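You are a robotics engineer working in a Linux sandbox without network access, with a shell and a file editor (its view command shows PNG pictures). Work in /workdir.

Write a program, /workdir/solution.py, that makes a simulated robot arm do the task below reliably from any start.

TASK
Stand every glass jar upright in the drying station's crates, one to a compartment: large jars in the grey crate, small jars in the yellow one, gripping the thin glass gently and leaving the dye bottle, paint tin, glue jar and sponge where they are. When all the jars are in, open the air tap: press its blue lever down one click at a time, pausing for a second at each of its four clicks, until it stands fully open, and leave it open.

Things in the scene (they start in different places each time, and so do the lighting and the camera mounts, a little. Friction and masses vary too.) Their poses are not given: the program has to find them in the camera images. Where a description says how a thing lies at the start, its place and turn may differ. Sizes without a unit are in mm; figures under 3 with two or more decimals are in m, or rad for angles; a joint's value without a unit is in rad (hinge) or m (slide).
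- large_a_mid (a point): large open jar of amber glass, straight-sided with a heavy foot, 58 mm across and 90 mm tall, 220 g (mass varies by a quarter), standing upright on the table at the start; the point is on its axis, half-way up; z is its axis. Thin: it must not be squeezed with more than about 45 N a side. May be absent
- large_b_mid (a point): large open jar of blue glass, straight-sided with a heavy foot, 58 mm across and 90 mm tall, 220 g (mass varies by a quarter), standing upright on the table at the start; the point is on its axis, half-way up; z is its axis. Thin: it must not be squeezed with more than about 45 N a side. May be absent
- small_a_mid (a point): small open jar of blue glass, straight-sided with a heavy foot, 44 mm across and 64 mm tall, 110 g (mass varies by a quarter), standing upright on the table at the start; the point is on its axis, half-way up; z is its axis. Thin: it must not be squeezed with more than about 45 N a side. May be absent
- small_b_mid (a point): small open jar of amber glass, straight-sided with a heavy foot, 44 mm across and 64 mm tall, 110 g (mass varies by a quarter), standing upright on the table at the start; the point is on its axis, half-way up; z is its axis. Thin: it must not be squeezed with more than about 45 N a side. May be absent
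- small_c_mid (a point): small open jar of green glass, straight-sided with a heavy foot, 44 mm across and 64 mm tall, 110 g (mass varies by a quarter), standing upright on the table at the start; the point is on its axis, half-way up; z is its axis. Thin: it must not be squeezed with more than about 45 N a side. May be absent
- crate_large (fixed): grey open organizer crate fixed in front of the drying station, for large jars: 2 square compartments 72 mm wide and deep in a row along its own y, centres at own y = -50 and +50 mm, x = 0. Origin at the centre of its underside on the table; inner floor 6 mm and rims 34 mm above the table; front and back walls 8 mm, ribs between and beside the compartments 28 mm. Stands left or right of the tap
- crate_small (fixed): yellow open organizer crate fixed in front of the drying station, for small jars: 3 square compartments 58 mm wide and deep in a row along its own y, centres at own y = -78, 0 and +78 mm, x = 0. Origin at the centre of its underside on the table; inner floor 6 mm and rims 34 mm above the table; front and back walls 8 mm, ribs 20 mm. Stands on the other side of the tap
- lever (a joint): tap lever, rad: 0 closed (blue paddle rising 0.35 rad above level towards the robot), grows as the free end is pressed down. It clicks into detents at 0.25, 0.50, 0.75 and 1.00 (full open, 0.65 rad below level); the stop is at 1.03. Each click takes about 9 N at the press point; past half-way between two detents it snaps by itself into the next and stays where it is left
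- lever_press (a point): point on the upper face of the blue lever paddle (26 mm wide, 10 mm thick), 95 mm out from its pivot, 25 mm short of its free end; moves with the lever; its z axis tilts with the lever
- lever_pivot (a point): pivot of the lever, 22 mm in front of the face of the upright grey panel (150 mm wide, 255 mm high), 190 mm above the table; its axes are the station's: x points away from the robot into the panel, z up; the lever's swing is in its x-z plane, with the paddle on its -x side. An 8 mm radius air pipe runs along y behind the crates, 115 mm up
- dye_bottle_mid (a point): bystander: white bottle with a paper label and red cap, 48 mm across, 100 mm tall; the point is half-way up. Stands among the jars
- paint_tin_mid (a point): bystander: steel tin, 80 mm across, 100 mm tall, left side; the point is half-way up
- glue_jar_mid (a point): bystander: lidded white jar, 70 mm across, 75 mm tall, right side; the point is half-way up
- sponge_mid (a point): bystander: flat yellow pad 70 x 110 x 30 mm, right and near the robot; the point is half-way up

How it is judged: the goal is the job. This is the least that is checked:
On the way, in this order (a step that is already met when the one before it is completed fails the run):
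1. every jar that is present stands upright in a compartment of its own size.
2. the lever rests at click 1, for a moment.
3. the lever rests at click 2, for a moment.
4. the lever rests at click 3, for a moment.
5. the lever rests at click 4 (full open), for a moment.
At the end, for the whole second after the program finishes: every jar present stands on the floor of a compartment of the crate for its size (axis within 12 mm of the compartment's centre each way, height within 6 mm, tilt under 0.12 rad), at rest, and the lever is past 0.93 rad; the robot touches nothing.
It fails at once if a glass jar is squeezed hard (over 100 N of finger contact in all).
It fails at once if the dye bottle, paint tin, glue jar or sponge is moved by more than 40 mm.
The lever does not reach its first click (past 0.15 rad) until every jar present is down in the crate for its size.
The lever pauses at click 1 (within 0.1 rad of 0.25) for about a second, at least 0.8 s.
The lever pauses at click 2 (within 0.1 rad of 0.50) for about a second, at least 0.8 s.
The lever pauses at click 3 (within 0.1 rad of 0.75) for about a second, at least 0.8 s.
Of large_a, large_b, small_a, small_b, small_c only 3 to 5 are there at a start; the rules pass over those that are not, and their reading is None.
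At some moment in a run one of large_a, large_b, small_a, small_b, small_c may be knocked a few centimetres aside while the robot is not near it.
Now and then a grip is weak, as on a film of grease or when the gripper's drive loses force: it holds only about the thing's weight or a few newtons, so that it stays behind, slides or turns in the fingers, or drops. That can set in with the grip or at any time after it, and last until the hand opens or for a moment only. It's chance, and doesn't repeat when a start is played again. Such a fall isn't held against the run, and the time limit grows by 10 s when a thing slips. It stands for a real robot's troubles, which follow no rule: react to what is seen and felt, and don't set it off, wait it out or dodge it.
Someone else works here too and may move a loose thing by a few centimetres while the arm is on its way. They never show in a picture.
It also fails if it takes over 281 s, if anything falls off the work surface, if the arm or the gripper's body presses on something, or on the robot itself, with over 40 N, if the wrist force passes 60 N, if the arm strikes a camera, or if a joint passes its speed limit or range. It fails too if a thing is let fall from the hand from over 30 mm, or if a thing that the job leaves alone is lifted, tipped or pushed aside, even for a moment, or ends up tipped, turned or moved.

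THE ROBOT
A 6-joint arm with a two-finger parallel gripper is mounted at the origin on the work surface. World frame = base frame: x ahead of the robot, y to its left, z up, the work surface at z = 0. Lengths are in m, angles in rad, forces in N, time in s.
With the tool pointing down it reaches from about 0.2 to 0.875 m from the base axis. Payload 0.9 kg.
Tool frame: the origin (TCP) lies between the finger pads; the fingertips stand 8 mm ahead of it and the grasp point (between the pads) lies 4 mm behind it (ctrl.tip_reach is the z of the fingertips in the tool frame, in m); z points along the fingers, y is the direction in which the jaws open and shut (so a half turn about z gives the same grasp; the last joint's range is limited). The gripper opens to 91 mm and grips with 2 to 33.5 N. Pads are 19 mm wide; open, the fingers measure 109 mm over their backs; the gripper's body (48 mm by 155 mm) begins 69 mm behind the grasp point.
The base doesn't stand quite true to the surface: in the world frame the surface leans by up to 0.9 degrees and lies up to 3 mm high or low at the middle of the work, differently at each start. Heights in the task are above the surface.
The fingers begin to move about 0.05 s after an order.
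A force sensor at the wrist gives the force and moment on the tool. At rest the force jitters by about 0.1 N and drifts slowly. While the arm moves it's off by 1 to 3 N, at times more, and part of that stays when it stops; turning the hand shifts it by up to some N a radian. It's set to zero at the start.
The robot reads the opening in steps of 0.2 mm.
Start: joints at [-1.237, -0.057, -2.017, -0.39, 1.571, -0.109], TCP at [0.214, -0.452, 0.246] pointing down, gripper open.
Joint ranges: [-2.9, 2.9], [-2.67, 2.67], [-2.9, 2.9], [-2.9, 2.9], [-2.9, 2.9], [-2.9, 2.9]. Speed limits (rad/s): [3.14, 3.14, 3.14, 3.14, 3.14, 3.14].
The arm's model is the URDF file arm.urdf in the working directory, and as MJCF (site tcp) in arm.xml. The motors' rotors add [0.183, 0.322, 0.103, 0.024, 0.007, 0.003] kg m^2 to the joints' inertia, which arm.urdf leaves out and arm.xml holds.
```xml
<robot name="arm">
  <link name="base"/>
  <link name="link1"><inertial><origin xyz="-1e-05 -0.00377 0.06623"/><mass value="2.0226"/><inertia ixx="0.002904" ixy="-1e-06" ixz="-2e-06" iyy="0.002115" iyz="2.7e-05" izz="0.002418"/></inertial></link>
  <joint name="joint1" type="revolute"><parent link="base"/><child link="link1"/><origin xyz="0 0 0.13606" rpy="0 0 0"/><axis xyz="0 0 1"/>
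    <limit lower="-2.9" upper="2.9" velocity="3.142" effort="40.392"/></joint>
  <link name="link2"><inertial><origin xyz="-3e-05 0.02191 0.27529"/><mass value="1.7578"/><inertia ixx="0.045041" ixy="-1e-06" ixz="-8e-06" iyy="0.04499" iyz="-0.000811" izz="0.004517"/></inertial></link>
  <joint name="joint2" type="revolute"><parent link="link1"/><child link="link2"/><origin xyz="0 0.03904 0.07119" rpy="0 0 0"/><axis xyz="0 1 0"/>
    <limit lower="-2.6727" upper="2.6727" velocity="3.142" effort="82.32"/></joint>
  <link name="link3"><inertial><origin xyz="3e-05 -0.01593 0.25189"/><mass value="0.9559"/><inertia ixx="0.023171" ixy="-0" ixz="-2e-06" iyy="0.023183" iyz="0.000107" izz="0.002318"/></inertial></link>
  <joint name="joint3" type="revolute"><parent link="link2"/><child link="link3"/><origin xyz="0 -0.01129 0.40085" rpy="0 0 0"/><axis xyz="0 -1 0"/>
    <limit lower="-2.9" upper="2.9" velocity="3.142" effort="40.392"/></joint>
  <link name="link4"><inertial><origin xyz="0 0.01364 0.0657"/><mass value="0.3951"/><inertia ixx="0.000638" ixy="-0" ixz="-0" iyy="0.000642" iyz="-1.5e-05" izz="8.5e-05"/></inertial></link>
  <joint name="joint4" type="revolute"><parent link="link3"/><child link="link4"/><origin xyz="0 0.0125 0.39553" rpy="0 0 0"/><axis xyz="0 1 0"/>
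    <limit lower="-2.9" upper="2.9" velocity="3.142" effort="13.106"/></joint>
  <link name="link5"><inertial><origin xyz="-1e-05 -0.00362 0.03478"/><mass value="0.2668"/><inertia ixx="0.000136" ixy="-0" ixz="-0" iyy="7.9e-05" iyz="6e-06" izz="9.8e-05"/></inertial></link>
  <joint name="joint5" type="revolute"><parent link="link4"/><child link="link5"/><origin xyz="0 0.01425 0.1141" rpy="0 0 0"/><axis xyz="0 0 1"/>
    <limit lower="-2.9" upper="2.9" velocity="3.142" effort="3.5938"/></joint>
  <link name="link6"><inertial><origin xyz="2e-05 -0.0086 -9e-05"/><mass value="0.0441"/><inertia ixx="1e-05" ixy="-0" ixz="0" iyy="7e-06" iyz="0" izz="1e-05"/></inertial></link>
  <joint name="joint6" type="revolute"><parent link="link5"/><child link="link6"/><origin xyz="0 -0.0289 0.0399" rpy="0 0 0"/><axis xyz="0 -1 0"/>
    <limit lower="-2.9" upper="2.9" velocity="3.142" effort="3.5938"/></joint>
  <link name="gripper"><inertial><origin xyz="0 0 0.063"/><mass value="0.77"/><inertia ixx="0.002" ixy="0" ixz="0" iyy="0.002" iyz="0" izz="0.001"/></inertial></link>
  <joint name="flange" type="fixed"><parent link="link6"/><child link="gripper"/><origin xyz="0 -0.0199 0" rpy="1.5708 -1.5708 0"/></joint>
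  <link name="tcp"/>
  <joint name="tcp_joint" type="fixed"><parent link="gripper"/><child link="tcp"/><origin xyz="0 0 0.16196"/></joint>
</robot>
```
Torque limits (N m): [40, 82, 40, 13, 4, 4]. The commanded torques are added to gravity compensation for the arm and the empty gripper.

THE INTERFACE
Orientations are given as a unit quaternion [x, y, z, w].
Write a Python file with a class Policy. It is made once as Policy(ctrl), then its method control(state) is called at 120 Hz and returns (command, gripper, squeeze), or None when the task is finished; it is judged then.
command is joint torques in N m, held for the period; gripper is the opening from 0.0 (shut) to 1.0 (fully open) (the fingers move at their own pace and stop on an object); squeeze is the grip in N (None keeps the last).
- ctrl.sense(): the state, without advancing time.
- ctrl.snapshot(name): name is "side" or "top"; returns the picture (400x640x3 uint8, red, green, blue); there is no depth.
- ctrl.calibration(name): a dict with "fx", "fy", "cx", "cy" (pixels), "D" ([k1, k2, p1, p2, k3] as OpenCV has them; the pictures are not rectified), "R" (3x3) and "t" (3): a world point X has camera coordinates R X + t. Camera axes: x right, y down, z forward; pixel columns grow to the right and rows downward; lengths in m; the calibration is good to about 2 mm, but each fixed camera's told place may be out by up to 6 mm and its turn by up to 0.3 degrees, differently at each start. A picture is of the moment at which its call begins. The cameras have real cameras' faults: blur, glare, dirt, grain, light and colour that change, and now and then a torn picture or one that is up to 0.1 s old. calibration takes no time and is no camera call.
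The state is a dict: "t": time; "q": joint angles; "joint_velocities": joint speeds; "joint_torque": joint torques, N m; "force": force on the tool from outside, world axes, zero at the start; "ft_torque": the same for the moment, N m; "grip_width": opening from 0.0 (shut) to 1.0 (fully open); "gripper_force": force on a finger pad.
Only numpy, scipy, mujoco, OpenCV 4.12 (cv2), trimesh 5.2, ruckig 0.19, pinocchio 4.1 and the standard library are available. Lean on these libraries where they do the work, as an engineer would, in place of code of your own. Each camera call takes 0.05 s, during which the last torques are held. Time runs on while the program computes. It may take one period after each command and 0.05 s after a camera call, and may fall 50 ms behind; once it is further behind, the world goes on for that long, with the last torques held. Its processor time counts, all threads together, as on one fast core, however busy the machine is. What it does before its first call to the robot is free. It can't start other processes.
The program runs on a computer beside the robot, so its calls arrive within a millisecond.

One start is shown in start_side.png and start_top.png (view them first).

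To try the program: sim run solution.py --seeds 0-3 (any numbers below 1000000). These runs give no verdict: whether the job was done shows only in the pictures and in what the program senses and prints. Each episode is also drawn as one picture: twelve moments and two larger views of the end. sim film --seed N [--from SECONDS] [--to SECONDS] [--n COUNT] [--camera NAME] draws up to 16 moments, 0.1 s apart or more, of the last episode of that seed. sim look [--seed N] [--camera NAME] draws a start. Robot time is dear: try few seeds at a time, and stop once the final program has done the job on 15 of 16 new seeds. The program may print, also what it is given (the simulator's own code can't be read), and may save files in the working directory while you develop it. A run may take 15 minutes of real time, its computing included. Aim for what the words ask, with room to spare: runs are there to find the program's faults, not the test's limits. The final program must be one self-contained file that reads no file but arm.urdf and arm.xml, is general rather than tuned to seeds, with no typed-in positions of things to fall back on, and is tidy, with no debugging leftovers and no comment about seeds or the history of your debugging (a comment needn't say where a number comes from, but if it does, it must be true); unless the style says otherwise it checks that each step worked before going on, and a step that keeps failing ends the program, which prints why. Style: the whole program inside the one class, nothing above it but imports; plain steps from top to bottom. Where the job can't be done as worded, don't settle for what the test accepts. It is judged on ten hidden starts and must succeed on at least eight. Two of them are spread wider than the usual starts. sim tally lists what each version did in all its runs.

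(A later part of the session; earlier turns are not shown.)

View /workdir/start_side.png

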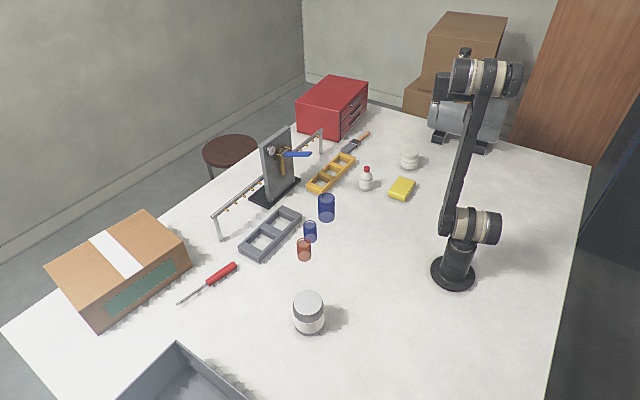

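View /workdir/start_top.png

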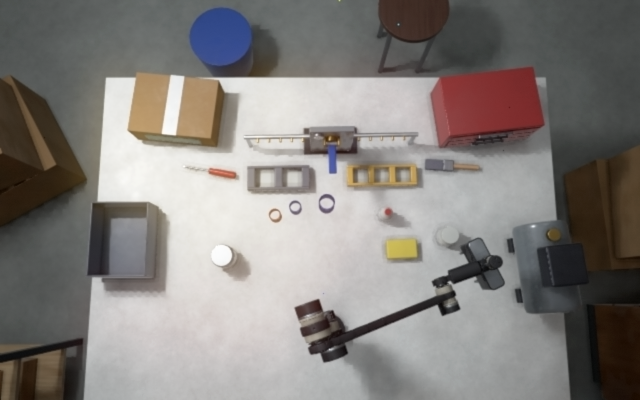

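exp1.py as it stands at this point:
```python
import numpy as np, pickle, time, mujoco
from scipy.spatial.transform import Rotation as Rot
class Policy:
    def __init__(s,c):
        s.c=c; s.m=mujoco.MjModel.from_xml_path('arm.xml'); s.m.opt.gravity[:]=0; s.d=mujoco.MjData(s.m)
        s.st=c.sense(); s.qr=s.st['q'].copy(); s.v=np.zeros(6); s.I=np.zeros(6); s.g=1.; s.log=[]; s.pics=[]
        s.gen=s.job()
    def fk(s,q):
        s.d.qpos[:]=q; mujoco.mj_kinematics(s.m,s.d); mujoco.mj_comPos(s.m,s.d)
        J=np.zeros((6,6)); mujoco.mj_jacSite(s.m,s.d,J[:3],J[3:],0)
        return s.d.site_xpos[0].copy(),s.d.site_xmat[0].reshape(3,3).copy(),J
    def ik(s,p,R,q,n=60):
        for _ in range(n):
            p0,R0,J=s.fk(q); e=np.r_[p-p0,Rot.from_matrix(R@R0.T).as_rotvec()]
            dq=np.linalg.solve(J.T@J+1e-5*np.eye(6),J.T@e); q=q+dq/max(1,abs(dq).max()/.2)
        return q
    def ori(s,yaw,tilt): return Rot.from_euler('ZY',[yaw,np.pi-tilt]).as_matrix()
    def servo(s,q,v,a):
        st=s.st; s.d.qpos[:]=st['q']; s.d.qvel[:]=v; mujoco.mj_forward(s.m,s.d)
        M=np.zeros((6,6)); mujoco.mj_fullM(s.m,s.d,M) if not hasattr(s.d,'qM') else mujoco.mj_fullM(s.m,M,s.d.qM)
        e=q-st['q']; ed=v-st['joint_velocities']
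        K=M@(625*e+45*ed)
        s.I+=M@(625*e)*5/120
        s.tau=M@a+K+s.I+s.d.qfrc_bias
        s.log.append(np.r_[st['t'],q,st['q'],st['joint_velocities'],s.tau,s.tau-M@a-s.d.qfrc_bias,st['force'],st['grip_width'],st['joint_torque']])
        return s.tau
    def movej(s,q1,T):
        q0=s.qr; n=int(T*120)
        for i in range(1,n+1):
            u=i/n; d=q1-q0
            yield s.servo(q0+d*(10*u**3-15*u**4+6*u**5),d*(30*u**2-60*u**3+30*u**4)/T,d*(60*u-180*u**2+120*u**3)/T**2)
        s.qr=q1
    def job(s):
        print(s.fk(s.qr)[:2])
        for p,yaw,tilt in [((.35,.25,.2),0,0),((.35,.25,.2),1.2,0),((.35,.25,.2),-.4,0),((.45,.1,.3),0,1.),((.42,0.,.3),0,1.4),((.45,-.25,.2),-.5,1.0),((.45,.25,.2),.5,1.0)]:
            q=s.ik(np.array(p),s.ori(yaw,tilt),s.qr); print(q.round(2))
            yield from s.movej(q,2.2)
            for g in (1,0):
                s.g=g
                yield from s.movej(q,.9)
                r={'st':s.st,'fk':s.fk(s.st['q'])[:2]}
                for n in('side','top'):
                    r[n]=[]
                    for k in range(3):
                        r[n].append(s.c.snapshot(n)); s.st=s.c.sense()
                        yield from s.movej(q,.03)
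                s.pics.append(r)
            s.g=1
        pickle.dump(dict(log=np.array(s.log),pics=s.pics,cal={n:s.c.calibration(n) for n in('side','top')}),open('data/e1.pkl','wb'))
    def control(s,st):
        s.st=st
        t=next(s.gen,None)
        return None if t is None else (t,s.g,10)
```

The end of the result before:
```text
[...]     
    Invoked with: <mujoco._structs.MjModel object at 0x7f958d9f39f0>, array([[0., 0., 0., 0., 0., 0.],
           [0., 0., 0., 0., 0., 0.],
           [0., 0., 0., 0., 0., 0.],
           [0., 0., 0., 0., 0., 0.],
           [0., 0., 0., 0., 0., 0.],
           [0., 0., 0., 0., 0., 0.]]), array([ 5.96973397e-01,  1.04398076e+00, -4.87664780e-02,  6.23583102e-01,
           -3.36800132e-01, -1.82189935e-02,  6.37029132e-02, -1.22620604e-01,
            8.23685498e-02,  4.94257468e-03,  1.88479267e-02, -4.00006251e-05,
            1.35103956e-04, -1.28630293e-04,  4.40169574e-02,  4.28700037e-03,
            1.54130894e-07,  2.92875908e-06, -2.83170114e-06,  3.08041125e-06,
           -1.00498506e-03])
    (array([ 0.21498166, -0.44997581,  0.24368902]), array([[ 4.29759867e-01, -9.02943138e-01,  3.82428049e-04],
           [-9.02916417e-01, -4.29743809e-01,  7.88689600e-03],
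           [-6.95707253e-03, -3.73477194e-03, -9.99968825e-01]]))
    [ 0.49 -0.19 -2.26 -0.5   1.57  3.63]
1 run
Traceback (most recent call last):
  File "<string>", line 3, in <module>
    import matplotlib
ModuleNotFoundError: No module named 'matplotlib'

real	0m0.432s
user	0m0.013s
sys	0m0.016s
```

```bash
cd /workdir; sed -i "s/from_euler('ZY',\[yaw,np.pi-tilt\])/from_euler('ZYX',[yaw,-tilt,np.pi])/; s/ if not hasattr.*//" exp1.py; time sim run exp1.py --seeds 2
cat > plot.py <<'E'
import numpy as np,cv2
def plot(t,series,fn,W=1800,H=170):
    im=np.full((H*len(series),W,3),255,np.uint8)
    cols=[(0,0,220),(0,150,0),(220,0,0),(0,160,200),(160,0,160),(90,90,90)]
    for k,(name,Y) in enumerate(series):
        Y=np.array(Y).reshape(len(t),-1); lo,hi=Y.min(),Y.max()+1e-9
        x=(t-t[0])/(t[-1]-t[0])*(W-1)
        for s in np.arange(np.ceil(t[0]),t[-1],max(1,round((t[-1]-t[0])/30))):
            xx=int((s-t[0])/(t[-1]-t[0])*(W-1)); cv2.line(im,(xx,k*H),(xx,k*H+H),(230,230,230)); cv2.putText(im,'%d'%s,(xx,k*H+H-2),0,.35,(0,0,0))
        f=lambda y:k*H+H-12-(y-lo)/(hi-lo)*(H-24)
        if lo<0<hi: cv2.line(im,(0,int(f(0))),(W,int(f(0))),(200,200,200))
        for j in range(Y.shape[1]): cv2.polylines(im,[np.c_[x,f(Y[:,j])].astype(np.int32)],False,cols[j%6],1,cv2.LINE_AA)
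        cv2.putText(im,'%s [%.4g, %.4g]'%(name,lo,hi),(5,k*H+14),0,.5,(0,0,0))
    cv2.imwrite(fn,im)
E
cat > a1.py <<'E'
import pickle,numpy as np,cv2
from plot import plot
d=pickle.load(open('data/e1.pkl','rb')); L=d['log']; t=L[:,0]
e=L[:,1:7]-L[:,7:13]
plot(t,[('e123',e[:,:3]),('e456',e[:,3:]),('v',L[:,13:19]),('fb123',L[:,25:28]),('fb456',L[:,28:31]),('F',L[:,31:34]),('w',L[:,34])],'p.png')
for j in range(6):
    v=L[:,13+j]; m=abs(v)>.05
    print(j,np.linalg.lstsq(np.c_[np.sign(v),v,v*0+1][m],L[m,25+j],rcond=None)[0])
for n in('side','top'):
  c=d['cal'][n]; T=[]
  for r in d['pics']:
    u=cv2.projectPoints(r['fk'][0][None],cv2.Rodrigues(c['R'])[0],c['t'],np.array([[c['fx'],0,c['cx']],[0,c['fy'],c['cy']],[0,0,1]]),c['D'])[0].ravel()
    im=np.mean(r[n],0).astype(np.uint8); o=np.round(u-[55,75 if n=='side' else 35]).astype(int)
    a=cv2.resize(im[o[1]:o[1]+110,o[0]:o[0]+110],None,fx=4,fy=4,interpolation=cv2.INTER_CUBIC)
    cv2.circle(a,tuple(((u-o+.5)*4).astype(int)),2,(255,0,0),-1); T.append(a)
  T+=[T[0]*0]*2
  cv2.imwrite('g_%s.png'%n,np.vstack([np.hstack(T[i:i+4]) for i in range(0,16,4)])[...,::-1])
E
python a1.py
```

```text
seed 2: ran (35.6 s)
  peaks (forces smoothed over 0.04 s; joint_speed as a share of its limit): {'wrist_N': 1.23, 'joint_speed': 0.48}; upsets: ['large_b was moved 19 mm at 30.9 s']
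  printed:
    (array([ 0.21498166, -0.44997581,  0.24368902]), array([[ 4.29759867e-01, -9.02943138e-01,  3.82428049e-04],
           [-9.02916417e-01, -4.29743809e-01,  7.88689600e-03],
           [-6.95707253e-03, -3.73477194e-03, -9.99968825e-01]]))
    [ 0.49 -0.19 -2.26 -0.5   1.57  0.49]
    [ 0.49 -0.19 -2.26 -0.5   1.57 -0.71]
    [ 0.49 -0.19 -2.26 -0.5   1.57  0.89]
    [ 0.16 -0.07 -2.59 -1.95  1.43  0.09]
    [-0.26  0.38 -2.69 -2.9   1.83 -0.05]
    [-0.67  0.43 -2.5  -2.35  1.72 -0.09]
    [ 0.35  0.43 -2.5  -2.36  1.7  -0.08]
seed 2 drawn, picture: /workdir/pics/film_26_2.png
1 run
0 [0.59395072 1.02473272 0.02083846]
1 [ 1.52731385  1.54298412 -0.04079982]
2 [ 0.67174011  1.67133927 -0.13783463]
3 [ 0.30395831  0.7184178  -0.00895693]
4 [0.05944708 0.25983656 0.00344111]
5 [5.68096301e-02 3.14564226e-01 1.23313398e-04]

real	0m33.367s
user	0m0.022s
sys	0m0.004s
```

View /workdir/p.png

View /workdir/g_side.png

View /workdir/g_top.png

View /workdir/pics/film_26_2.png

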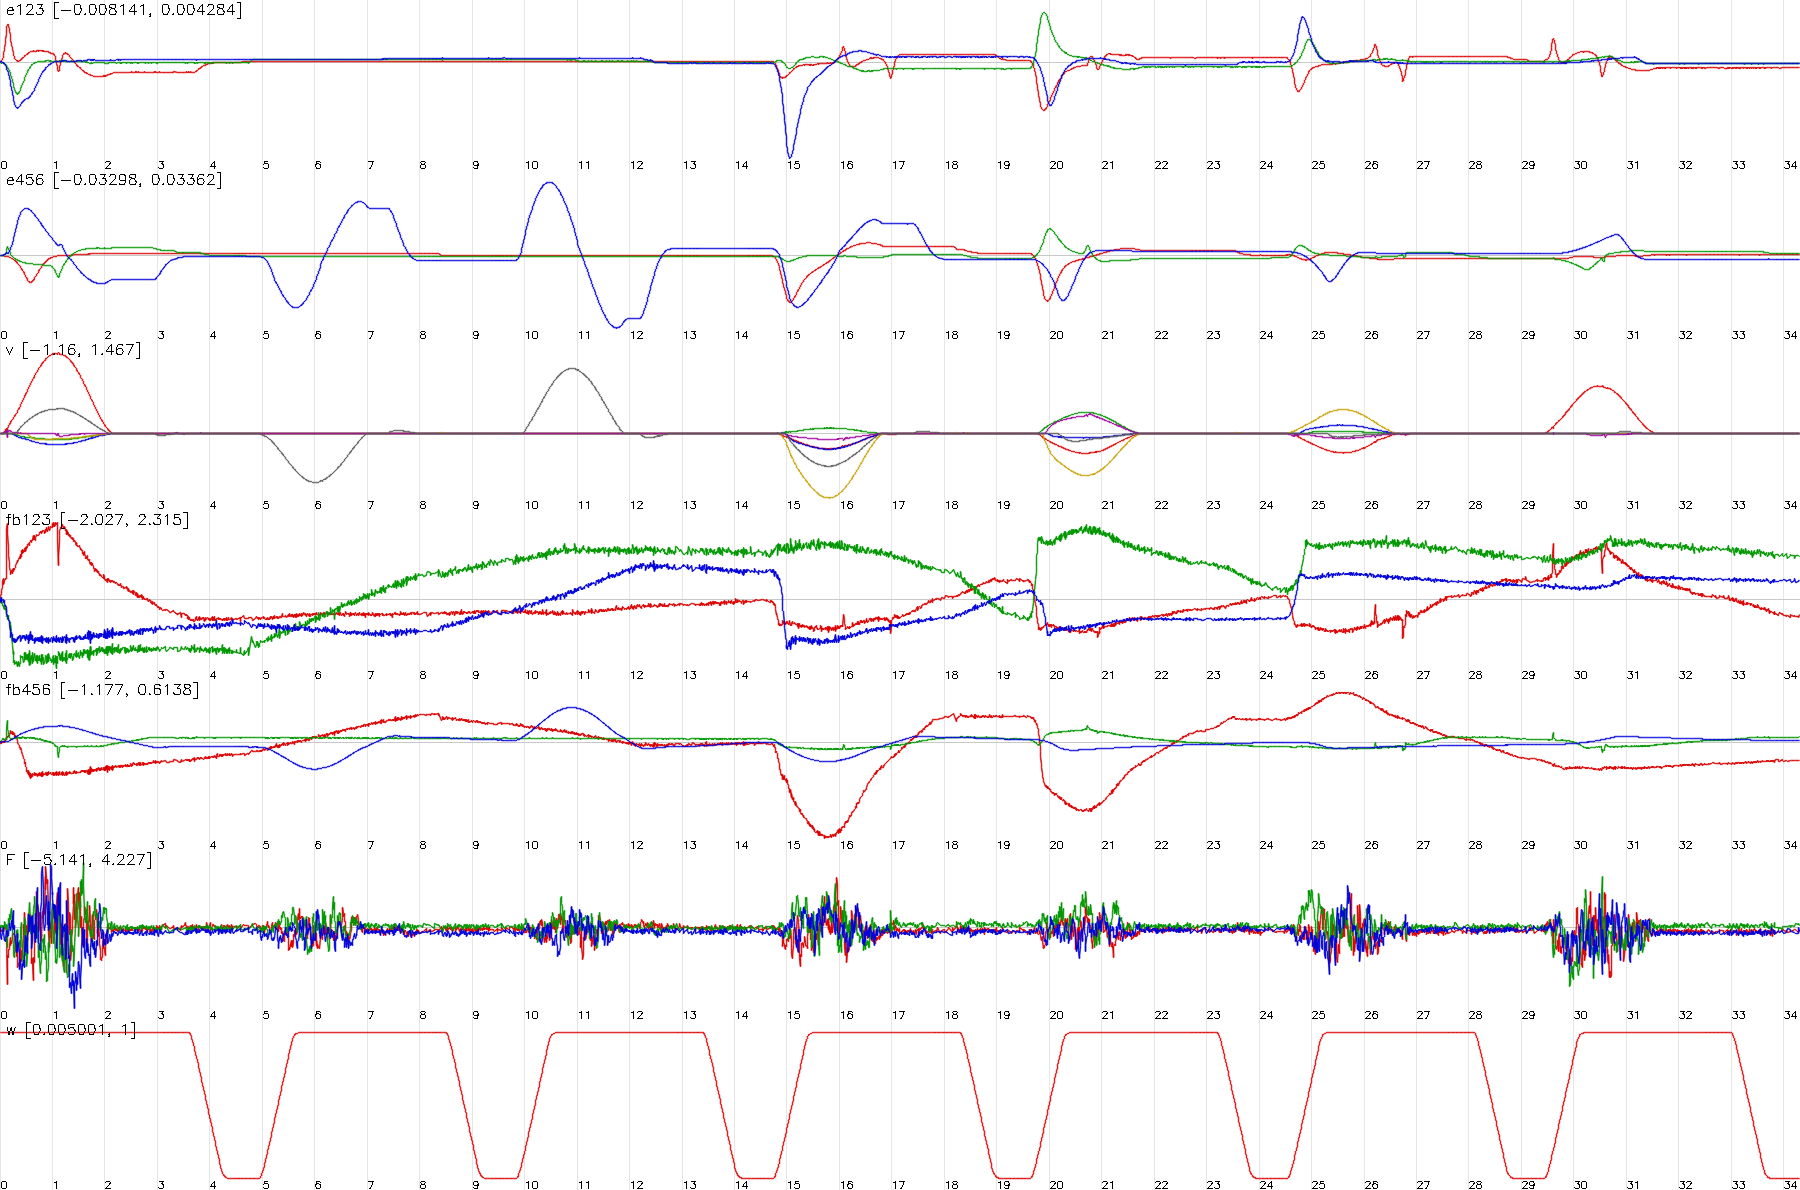

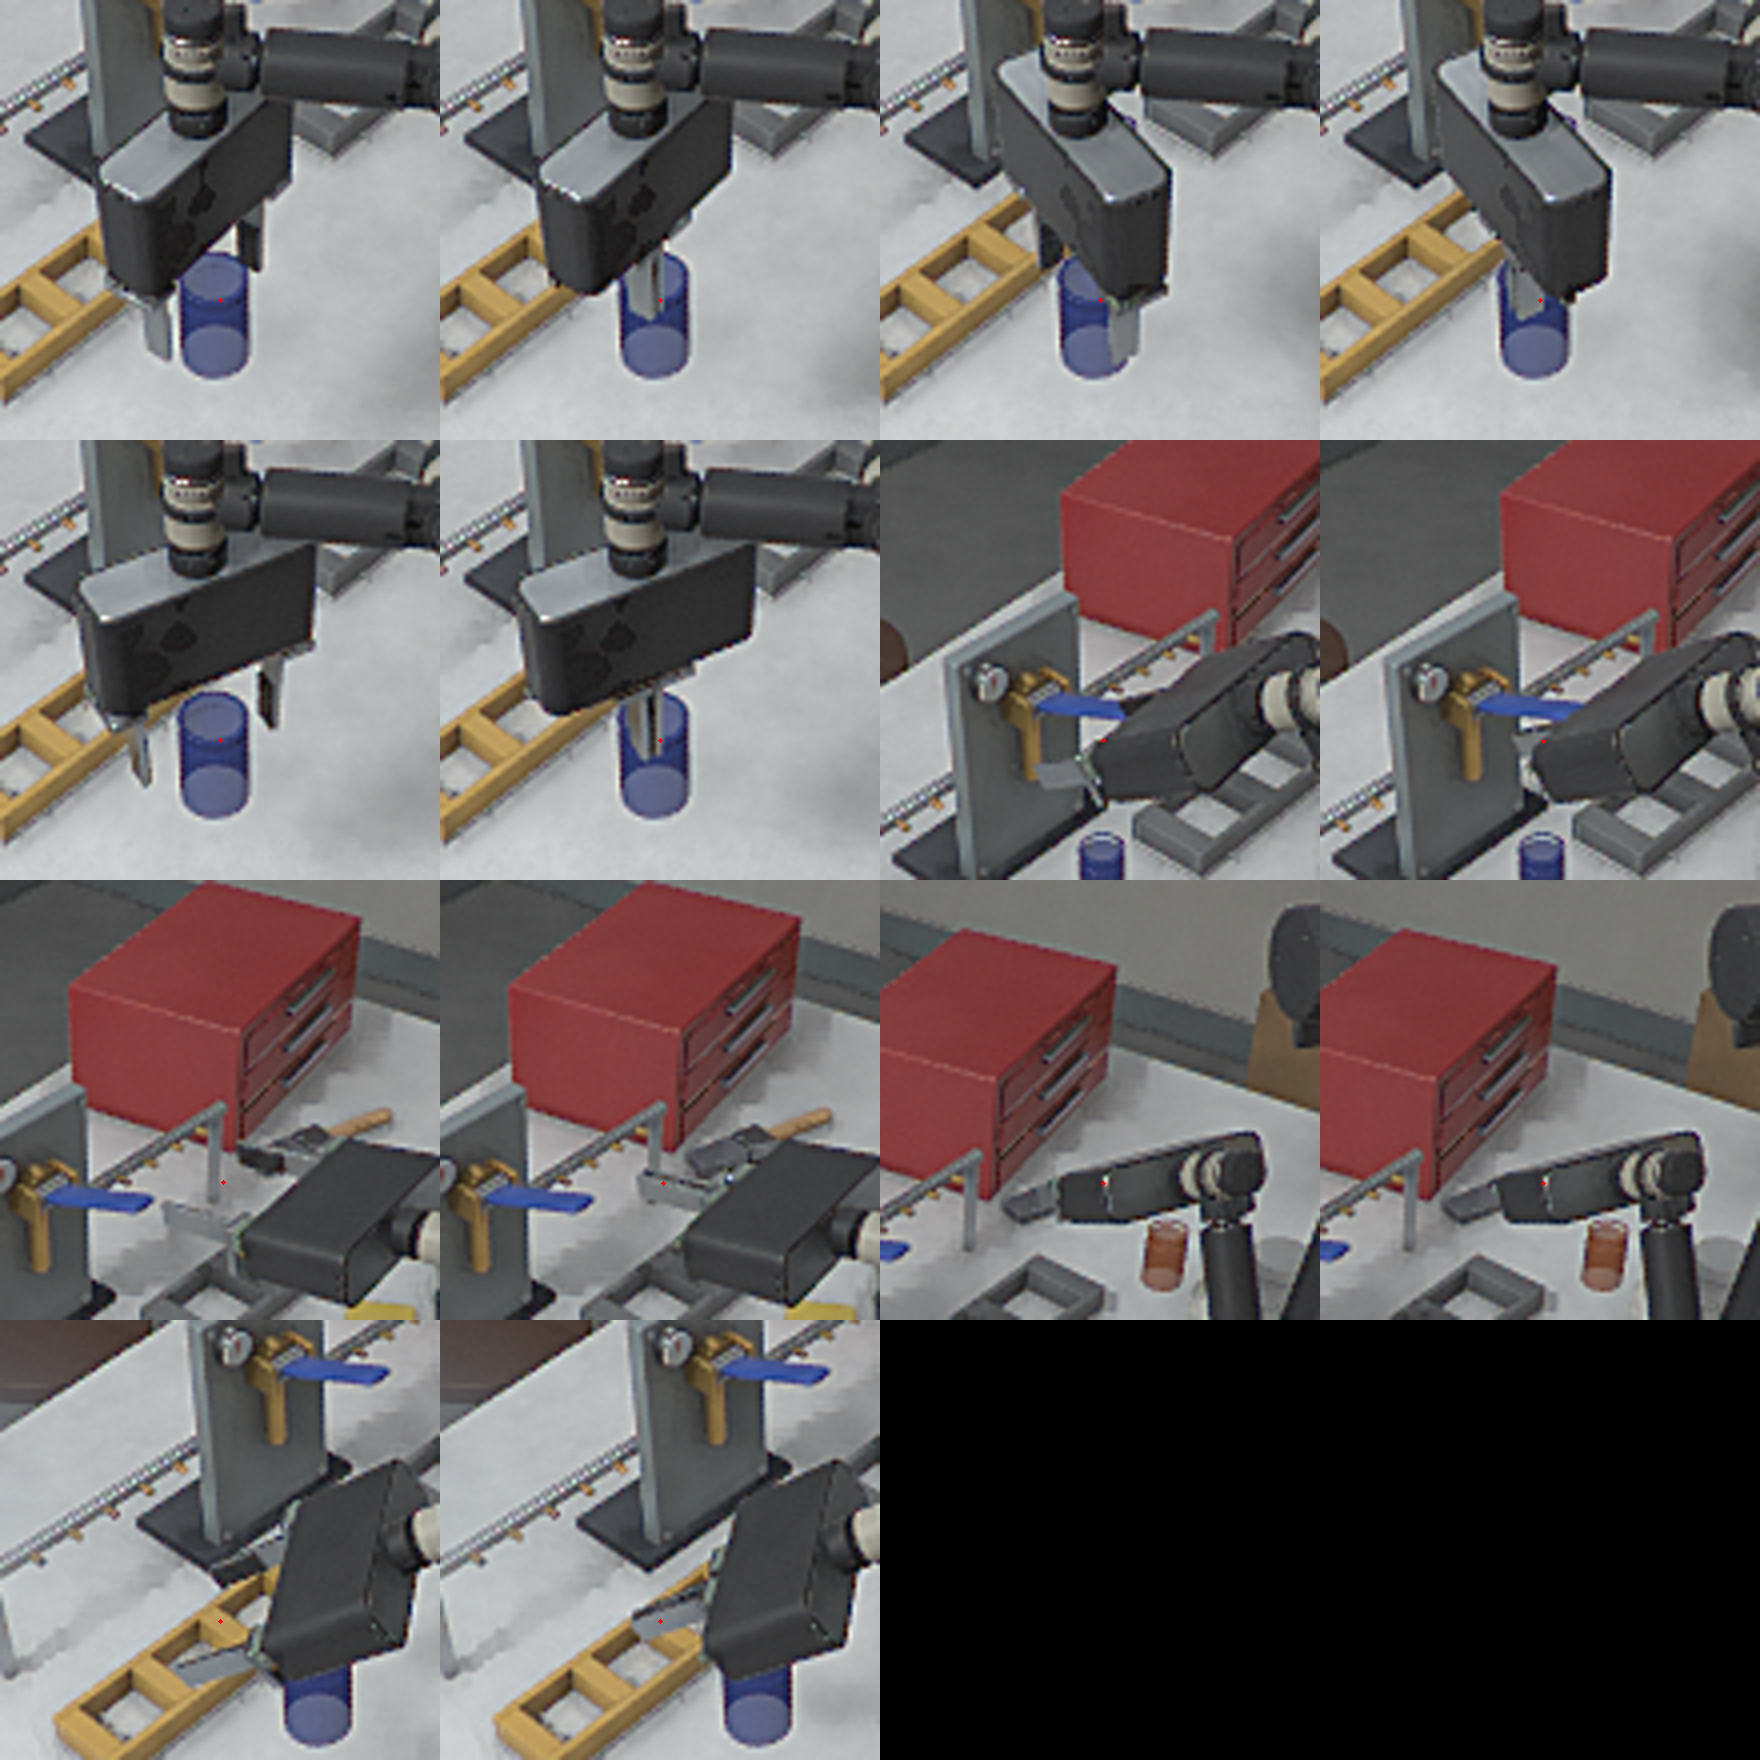

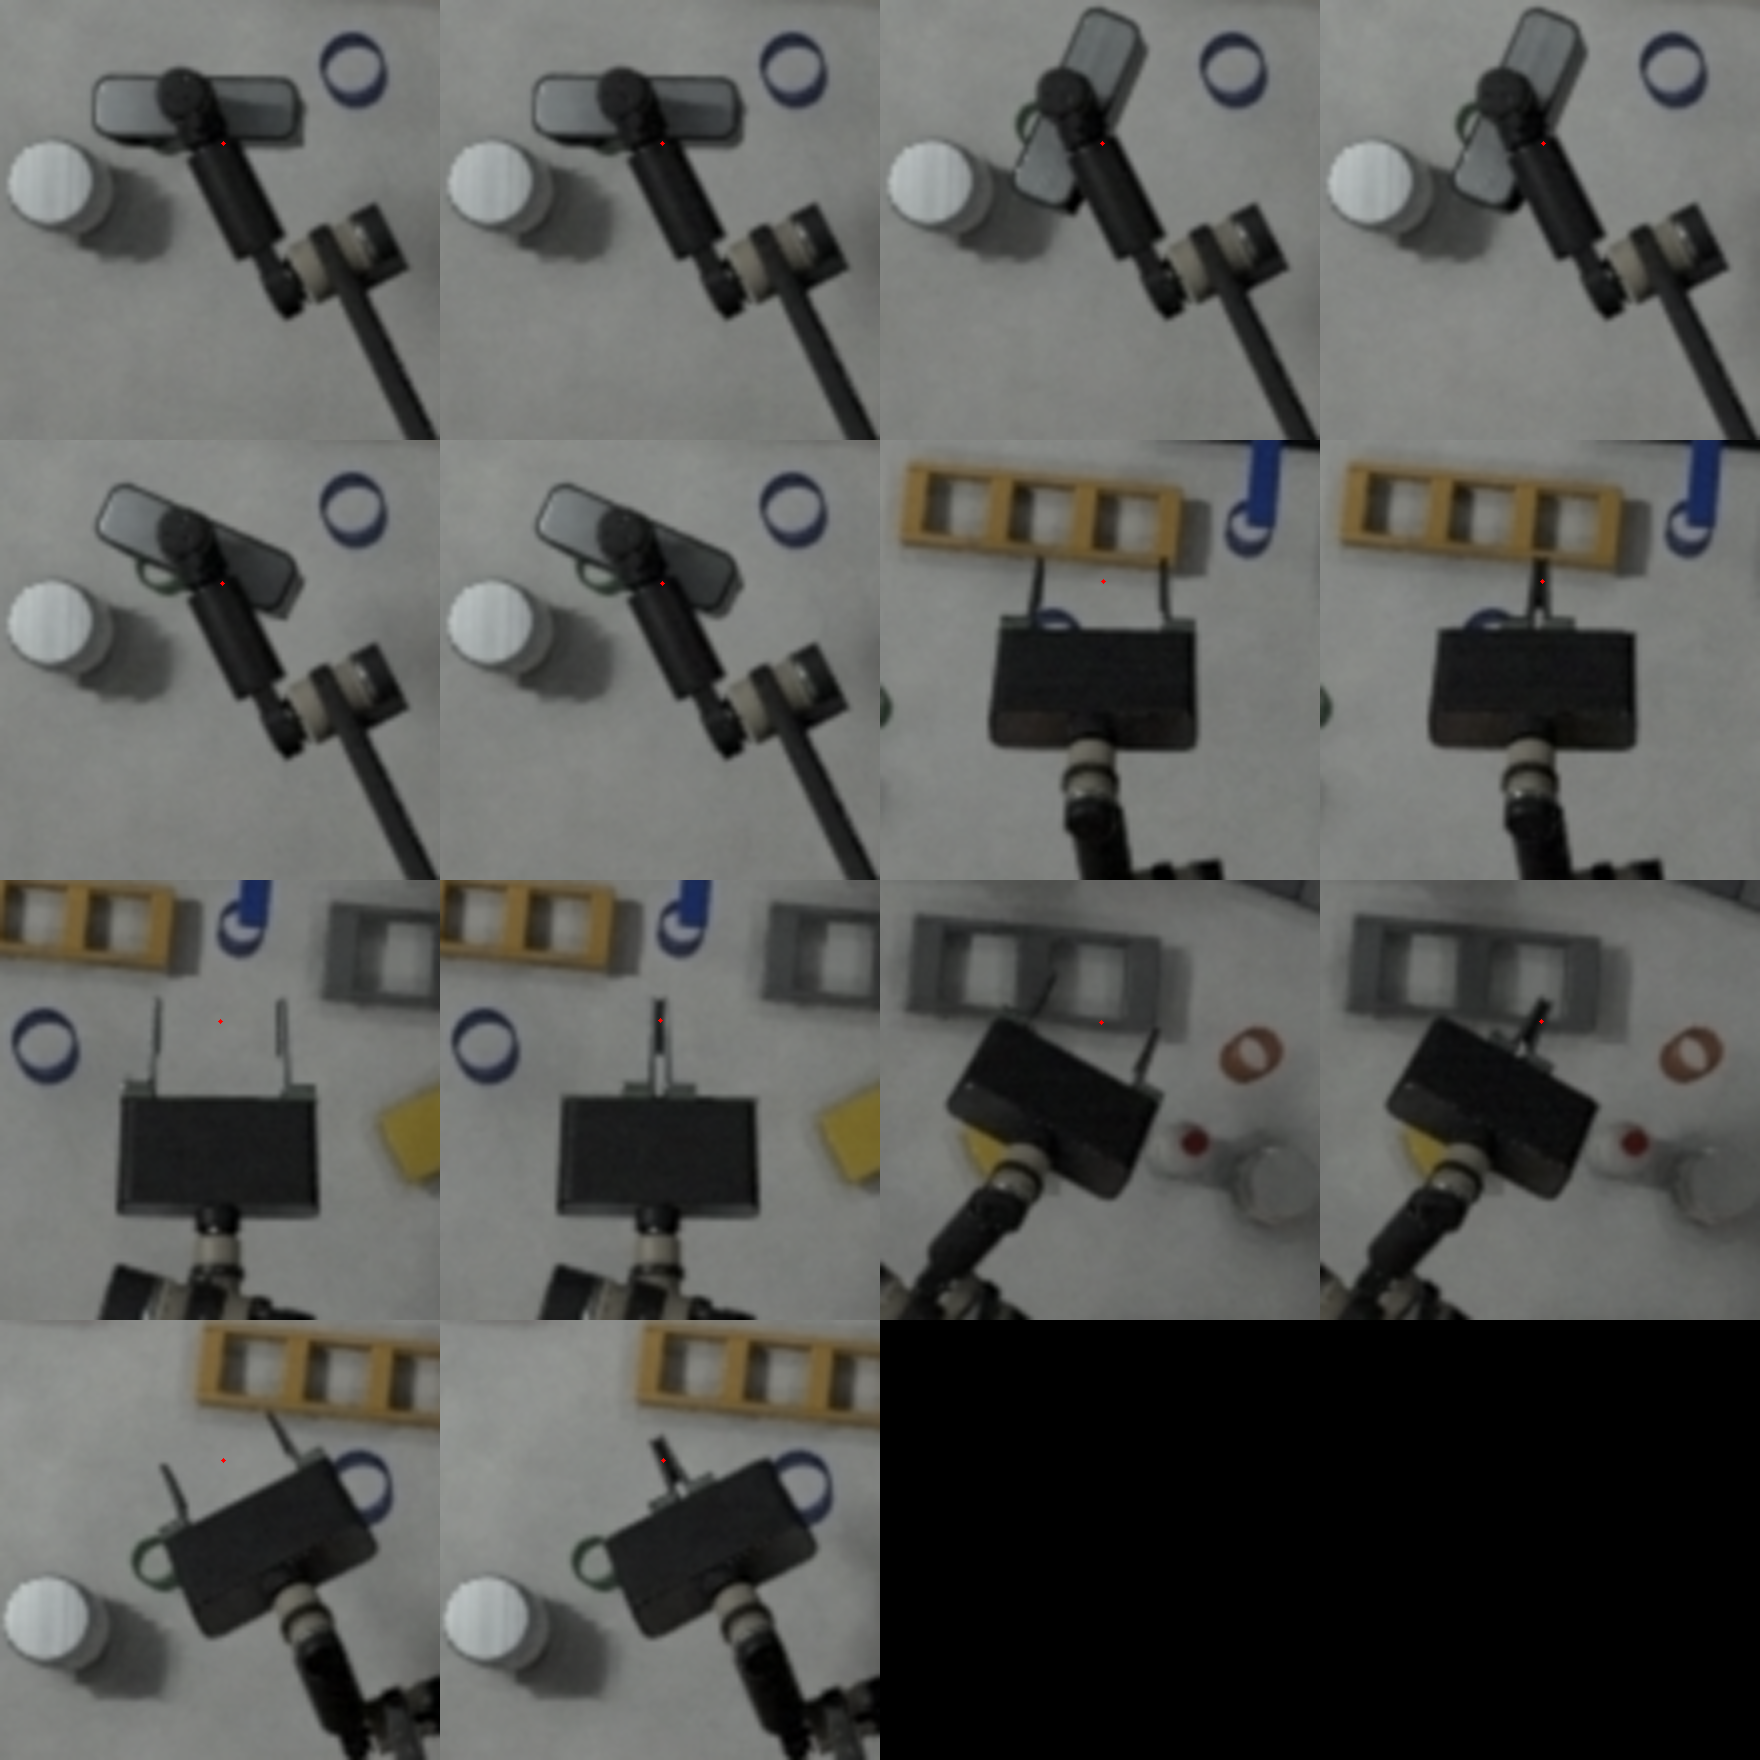

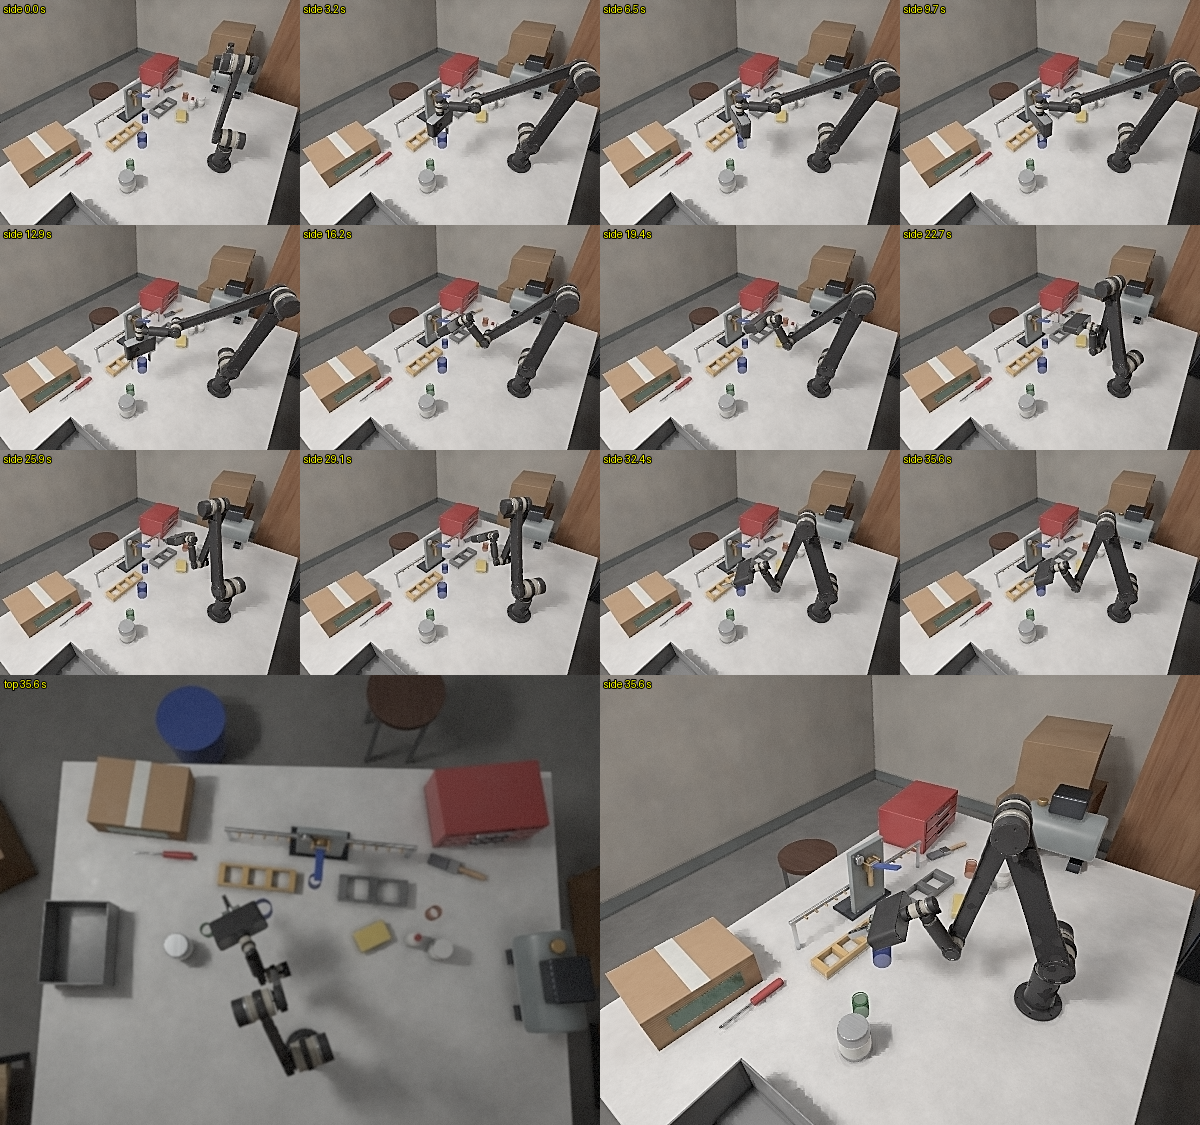

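```bash
cd /workdir; cat > v2.py <<'E'
import pickle,glob,cv2,numpy as np
D=[pickle.load(open(f,'rb')) for f in sorted(glob.glob('data/g_*.pkl'))]
rows=[]
for i in (0,9,15):
    d=D[i]
    a=cv2.resize(np.median(d['top'],0).astype(np.uint8)[110:230,230:430],None,fx=5,fy=5,interpolation=cv2.INTER_CUBIC)
    b=cv2.resize(np.median(d['side'],0).astype(np.uint8)[140:260,200:400],None,fx=5,fy=5,interpolation=cv2.INTER_CUBIC)
    rows.append(np.hstack([a,b]))
cv2.imwrite('z.png',np.vstack(rows)[...,::-1])
for d in D:
    print([ (np.round([x.mean() for x in d[n]]), np.round([np.abs(x-np.median(d[n],0)).mean() for x in d[n]],1), np.round([cv2.phaseCorrelate(d[n][0][...,1].astype(float),x[...,1].astype(float))[0] for x in d[n][1:]],2).ravel().std().round(2)) for n in('side','top')])
E
python v2.py
```

View /workdir/z.png

```text
[(array([118., 118., 118., 118.]), array([1., 1., 1., 1.]), np.float64(0.01)), (array([131., 131., 136., 132.]), array([0.5, 0.5, 4.6, 0.3]), np.float64(0.01))]
[(array([119., 119., 119., 119.]), array([1.1, 1.1, 1.1, 1.1]), np.float64(0.0)), (array([70., 73., 71., 72.]), array([2.3, 1.7, 1.4, 1.9]), np.float64(0.01))]
[(array([114., 114., 114., 114.]), array([1.5, 1.5, 1.5, 1.5]), np.float64(0.0)), (array([124., 123., 124., 123.]), array([0.6, 0.5, 0.6, 0.6]), np.float64(0.01))]
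[(array([104., 105., 105., 105.]), array([4.4, 4.1, 4.1, 4.3]), np.float64(0.01)), (array([103., 102., 106., 103.]), array([3.6, 2.6, 3.2, 3.6]), np.float64(0.0))]
[(array([145., 145., 146., 146.]), array([2.3, 1.6, 1.6, 2.4]), np.float64(0.0)), (array([63., 63., 67., 63.]), array([0.3, 0.3, 3.4, 0.3]), np.float64(0.01))]
[(array([157., 157., 157., 156.]), array([1.6, 1.5, 1.5, 1.6]), np.float64(0.01)), (array([113., 113., 115., 113.]), array([0.2, 0.2, 1.7, 0.2]), np.float64(0.01))]
[(array([105., 103.,  98.,  98.]), array([5. , 3.1, 3.3, 4.3]), np.float64(0.01)), (array([81., 81., 81., 78.]), array([2.7, 1.9, 2.1, 3.4]), np.float64(0.01))]
[(array([136., 136., 137., 137.]), array([2.1, 1.6, 1.6, 2.1]), np.float64(0.0)), (array([121., 121., 121., 125.]), array([0.6, 0.4, 0.6, 3.5]), np.float64(0.01))]
[(array([123., 123., 123., 123.]), array([1.2, 1.2, 1.2, 1.2]), np.float64(0.0)), (array([18., 18., 18., 18.]), array([1.5, 1. , 1. , 1.6]), np.float64(0.01))]
[(array([122., 121., 121., 121.]), array([1.4, 1.2, 1.2, 1.4]), np.float64(0.0)), (array([170., 169., 167., 167.]), array([3.1, 2.4, 2.6, 2.7]), np.float64(0.01))]
[(array([113., 111., 111., 113.]), array([7.1, 4.6, 4.7, 6.9]), np.float64(0.0)), (array([141., 143., 141., 141.]), array([0.6, 2.1, 0.6, 0.6]), np.float64(0.01))]
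[(array([135., 136., 141., 142.]), array([13.7,  8.8,  8.3, 12.9]), np.float64(0.01)), (array([173., 180., 180., 180.]), array([13.8,  8.3,  8.4, 12.7]), np.float64(0.01))]
[(array([118., 115., 109., 108.]), array([7. , 3.7, 4.1, 5.4]), np.float64(0.0)), (array([136., 136., 136., 136.]), array([0.5, 0.5, 0.5, 0.5]), np.float64(0.0))]
[(array([107., 107., 107., 107.]), array([1.1, 1.1, 1.1, 1.1]), np.float64(0.0)), (array([89., 87., 89., 86.]), array([1.6, 1.4, 1.5, 1.8]), np.float64(0.01))]
[(array([111., 112., 112., 112.]), array([1.9, 1.5, 1.4, 1.9]), np.float64(0.01)), (array([120., 123., 122., 120.]), array([1.2, 1.4, 1.1, 1.2]), np.float64(0.0))]
[(array([123., 123., 124., 124.]), array([1.7, 1.5, 1.6, 1.7]), np.float64(0.0)), (array([90., 90., 91., 91.]), array([10. ,  6.5,  6.3, 10.2]), np.float64(0.01))]
[(array([120., 120., 120., 120.]), array([1.7, 1.7, 1.7, 1.7]), np.float64(0.0)), (array([129., 128., 128., 127.]), array([1.6, 1.5, 1.5, 1.8]), np.float64(0.01))]
[(array([122., 122., 122., 121.]), array([3.9, 3.8, 3.8, 3.9]), np.float64(0.01)), (array([121., 117., 121., 121.]), array([3.4, 2.8, 2.2, 3.2]), np.float64(0.0))]
[(array([107., 107., 107., 107.]), array([1.1, 1.1, 1.1, 1.1]), np.float64(0.01)), (array([114., 110., 106., 112.]), array([18.8, 11.7, 12.2, 18.1]), np.float64(0.01))]
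[(array([113., 113., 113., 113.]), array([1.1, 1.1, 1.1, 1.1]), np.float64(0.01)), (array([76., 76., 73., 76.]), array([0.6, 0.2, 2.2, 0.2]), np.float64(0.01))]
[(array([155., 155., 155., 155.]), array([1.3, 1.3, 1.3, 1.3]), np.float64(0.0)), (array([159., 151., 154., 154.]), array([4.6, 3.1, 0.3, 0.3]), np.float64(0.0))]
[(array([127., 127., 127., 127.]), array([5.4, 5.4, 5.4, 5.4]), np.float64(0.01)), (array([ 99., 101., 100., 102.]), array([1.3, 0.7, 0.8, 1.5]), np.float64(0.0))]
[(array([121., 121., 121., 121.]), array([1.2, 1.1, 1.1, 1.2]), np.float64(0.0)), (array([103., 103., 102., 103.]), array([13. ,  8.1,  8.3, 12.7]), np.float64(0.01))]
[(array([113., 113., 114., 114.]), array([2.1, 1.8, 1.8, 2.1]), np.float64(0.0)), (array([98., 98., 98., 98.]), array([0.2, 0.2, 0.2, 0.2]), np.float64(0.0))]
```

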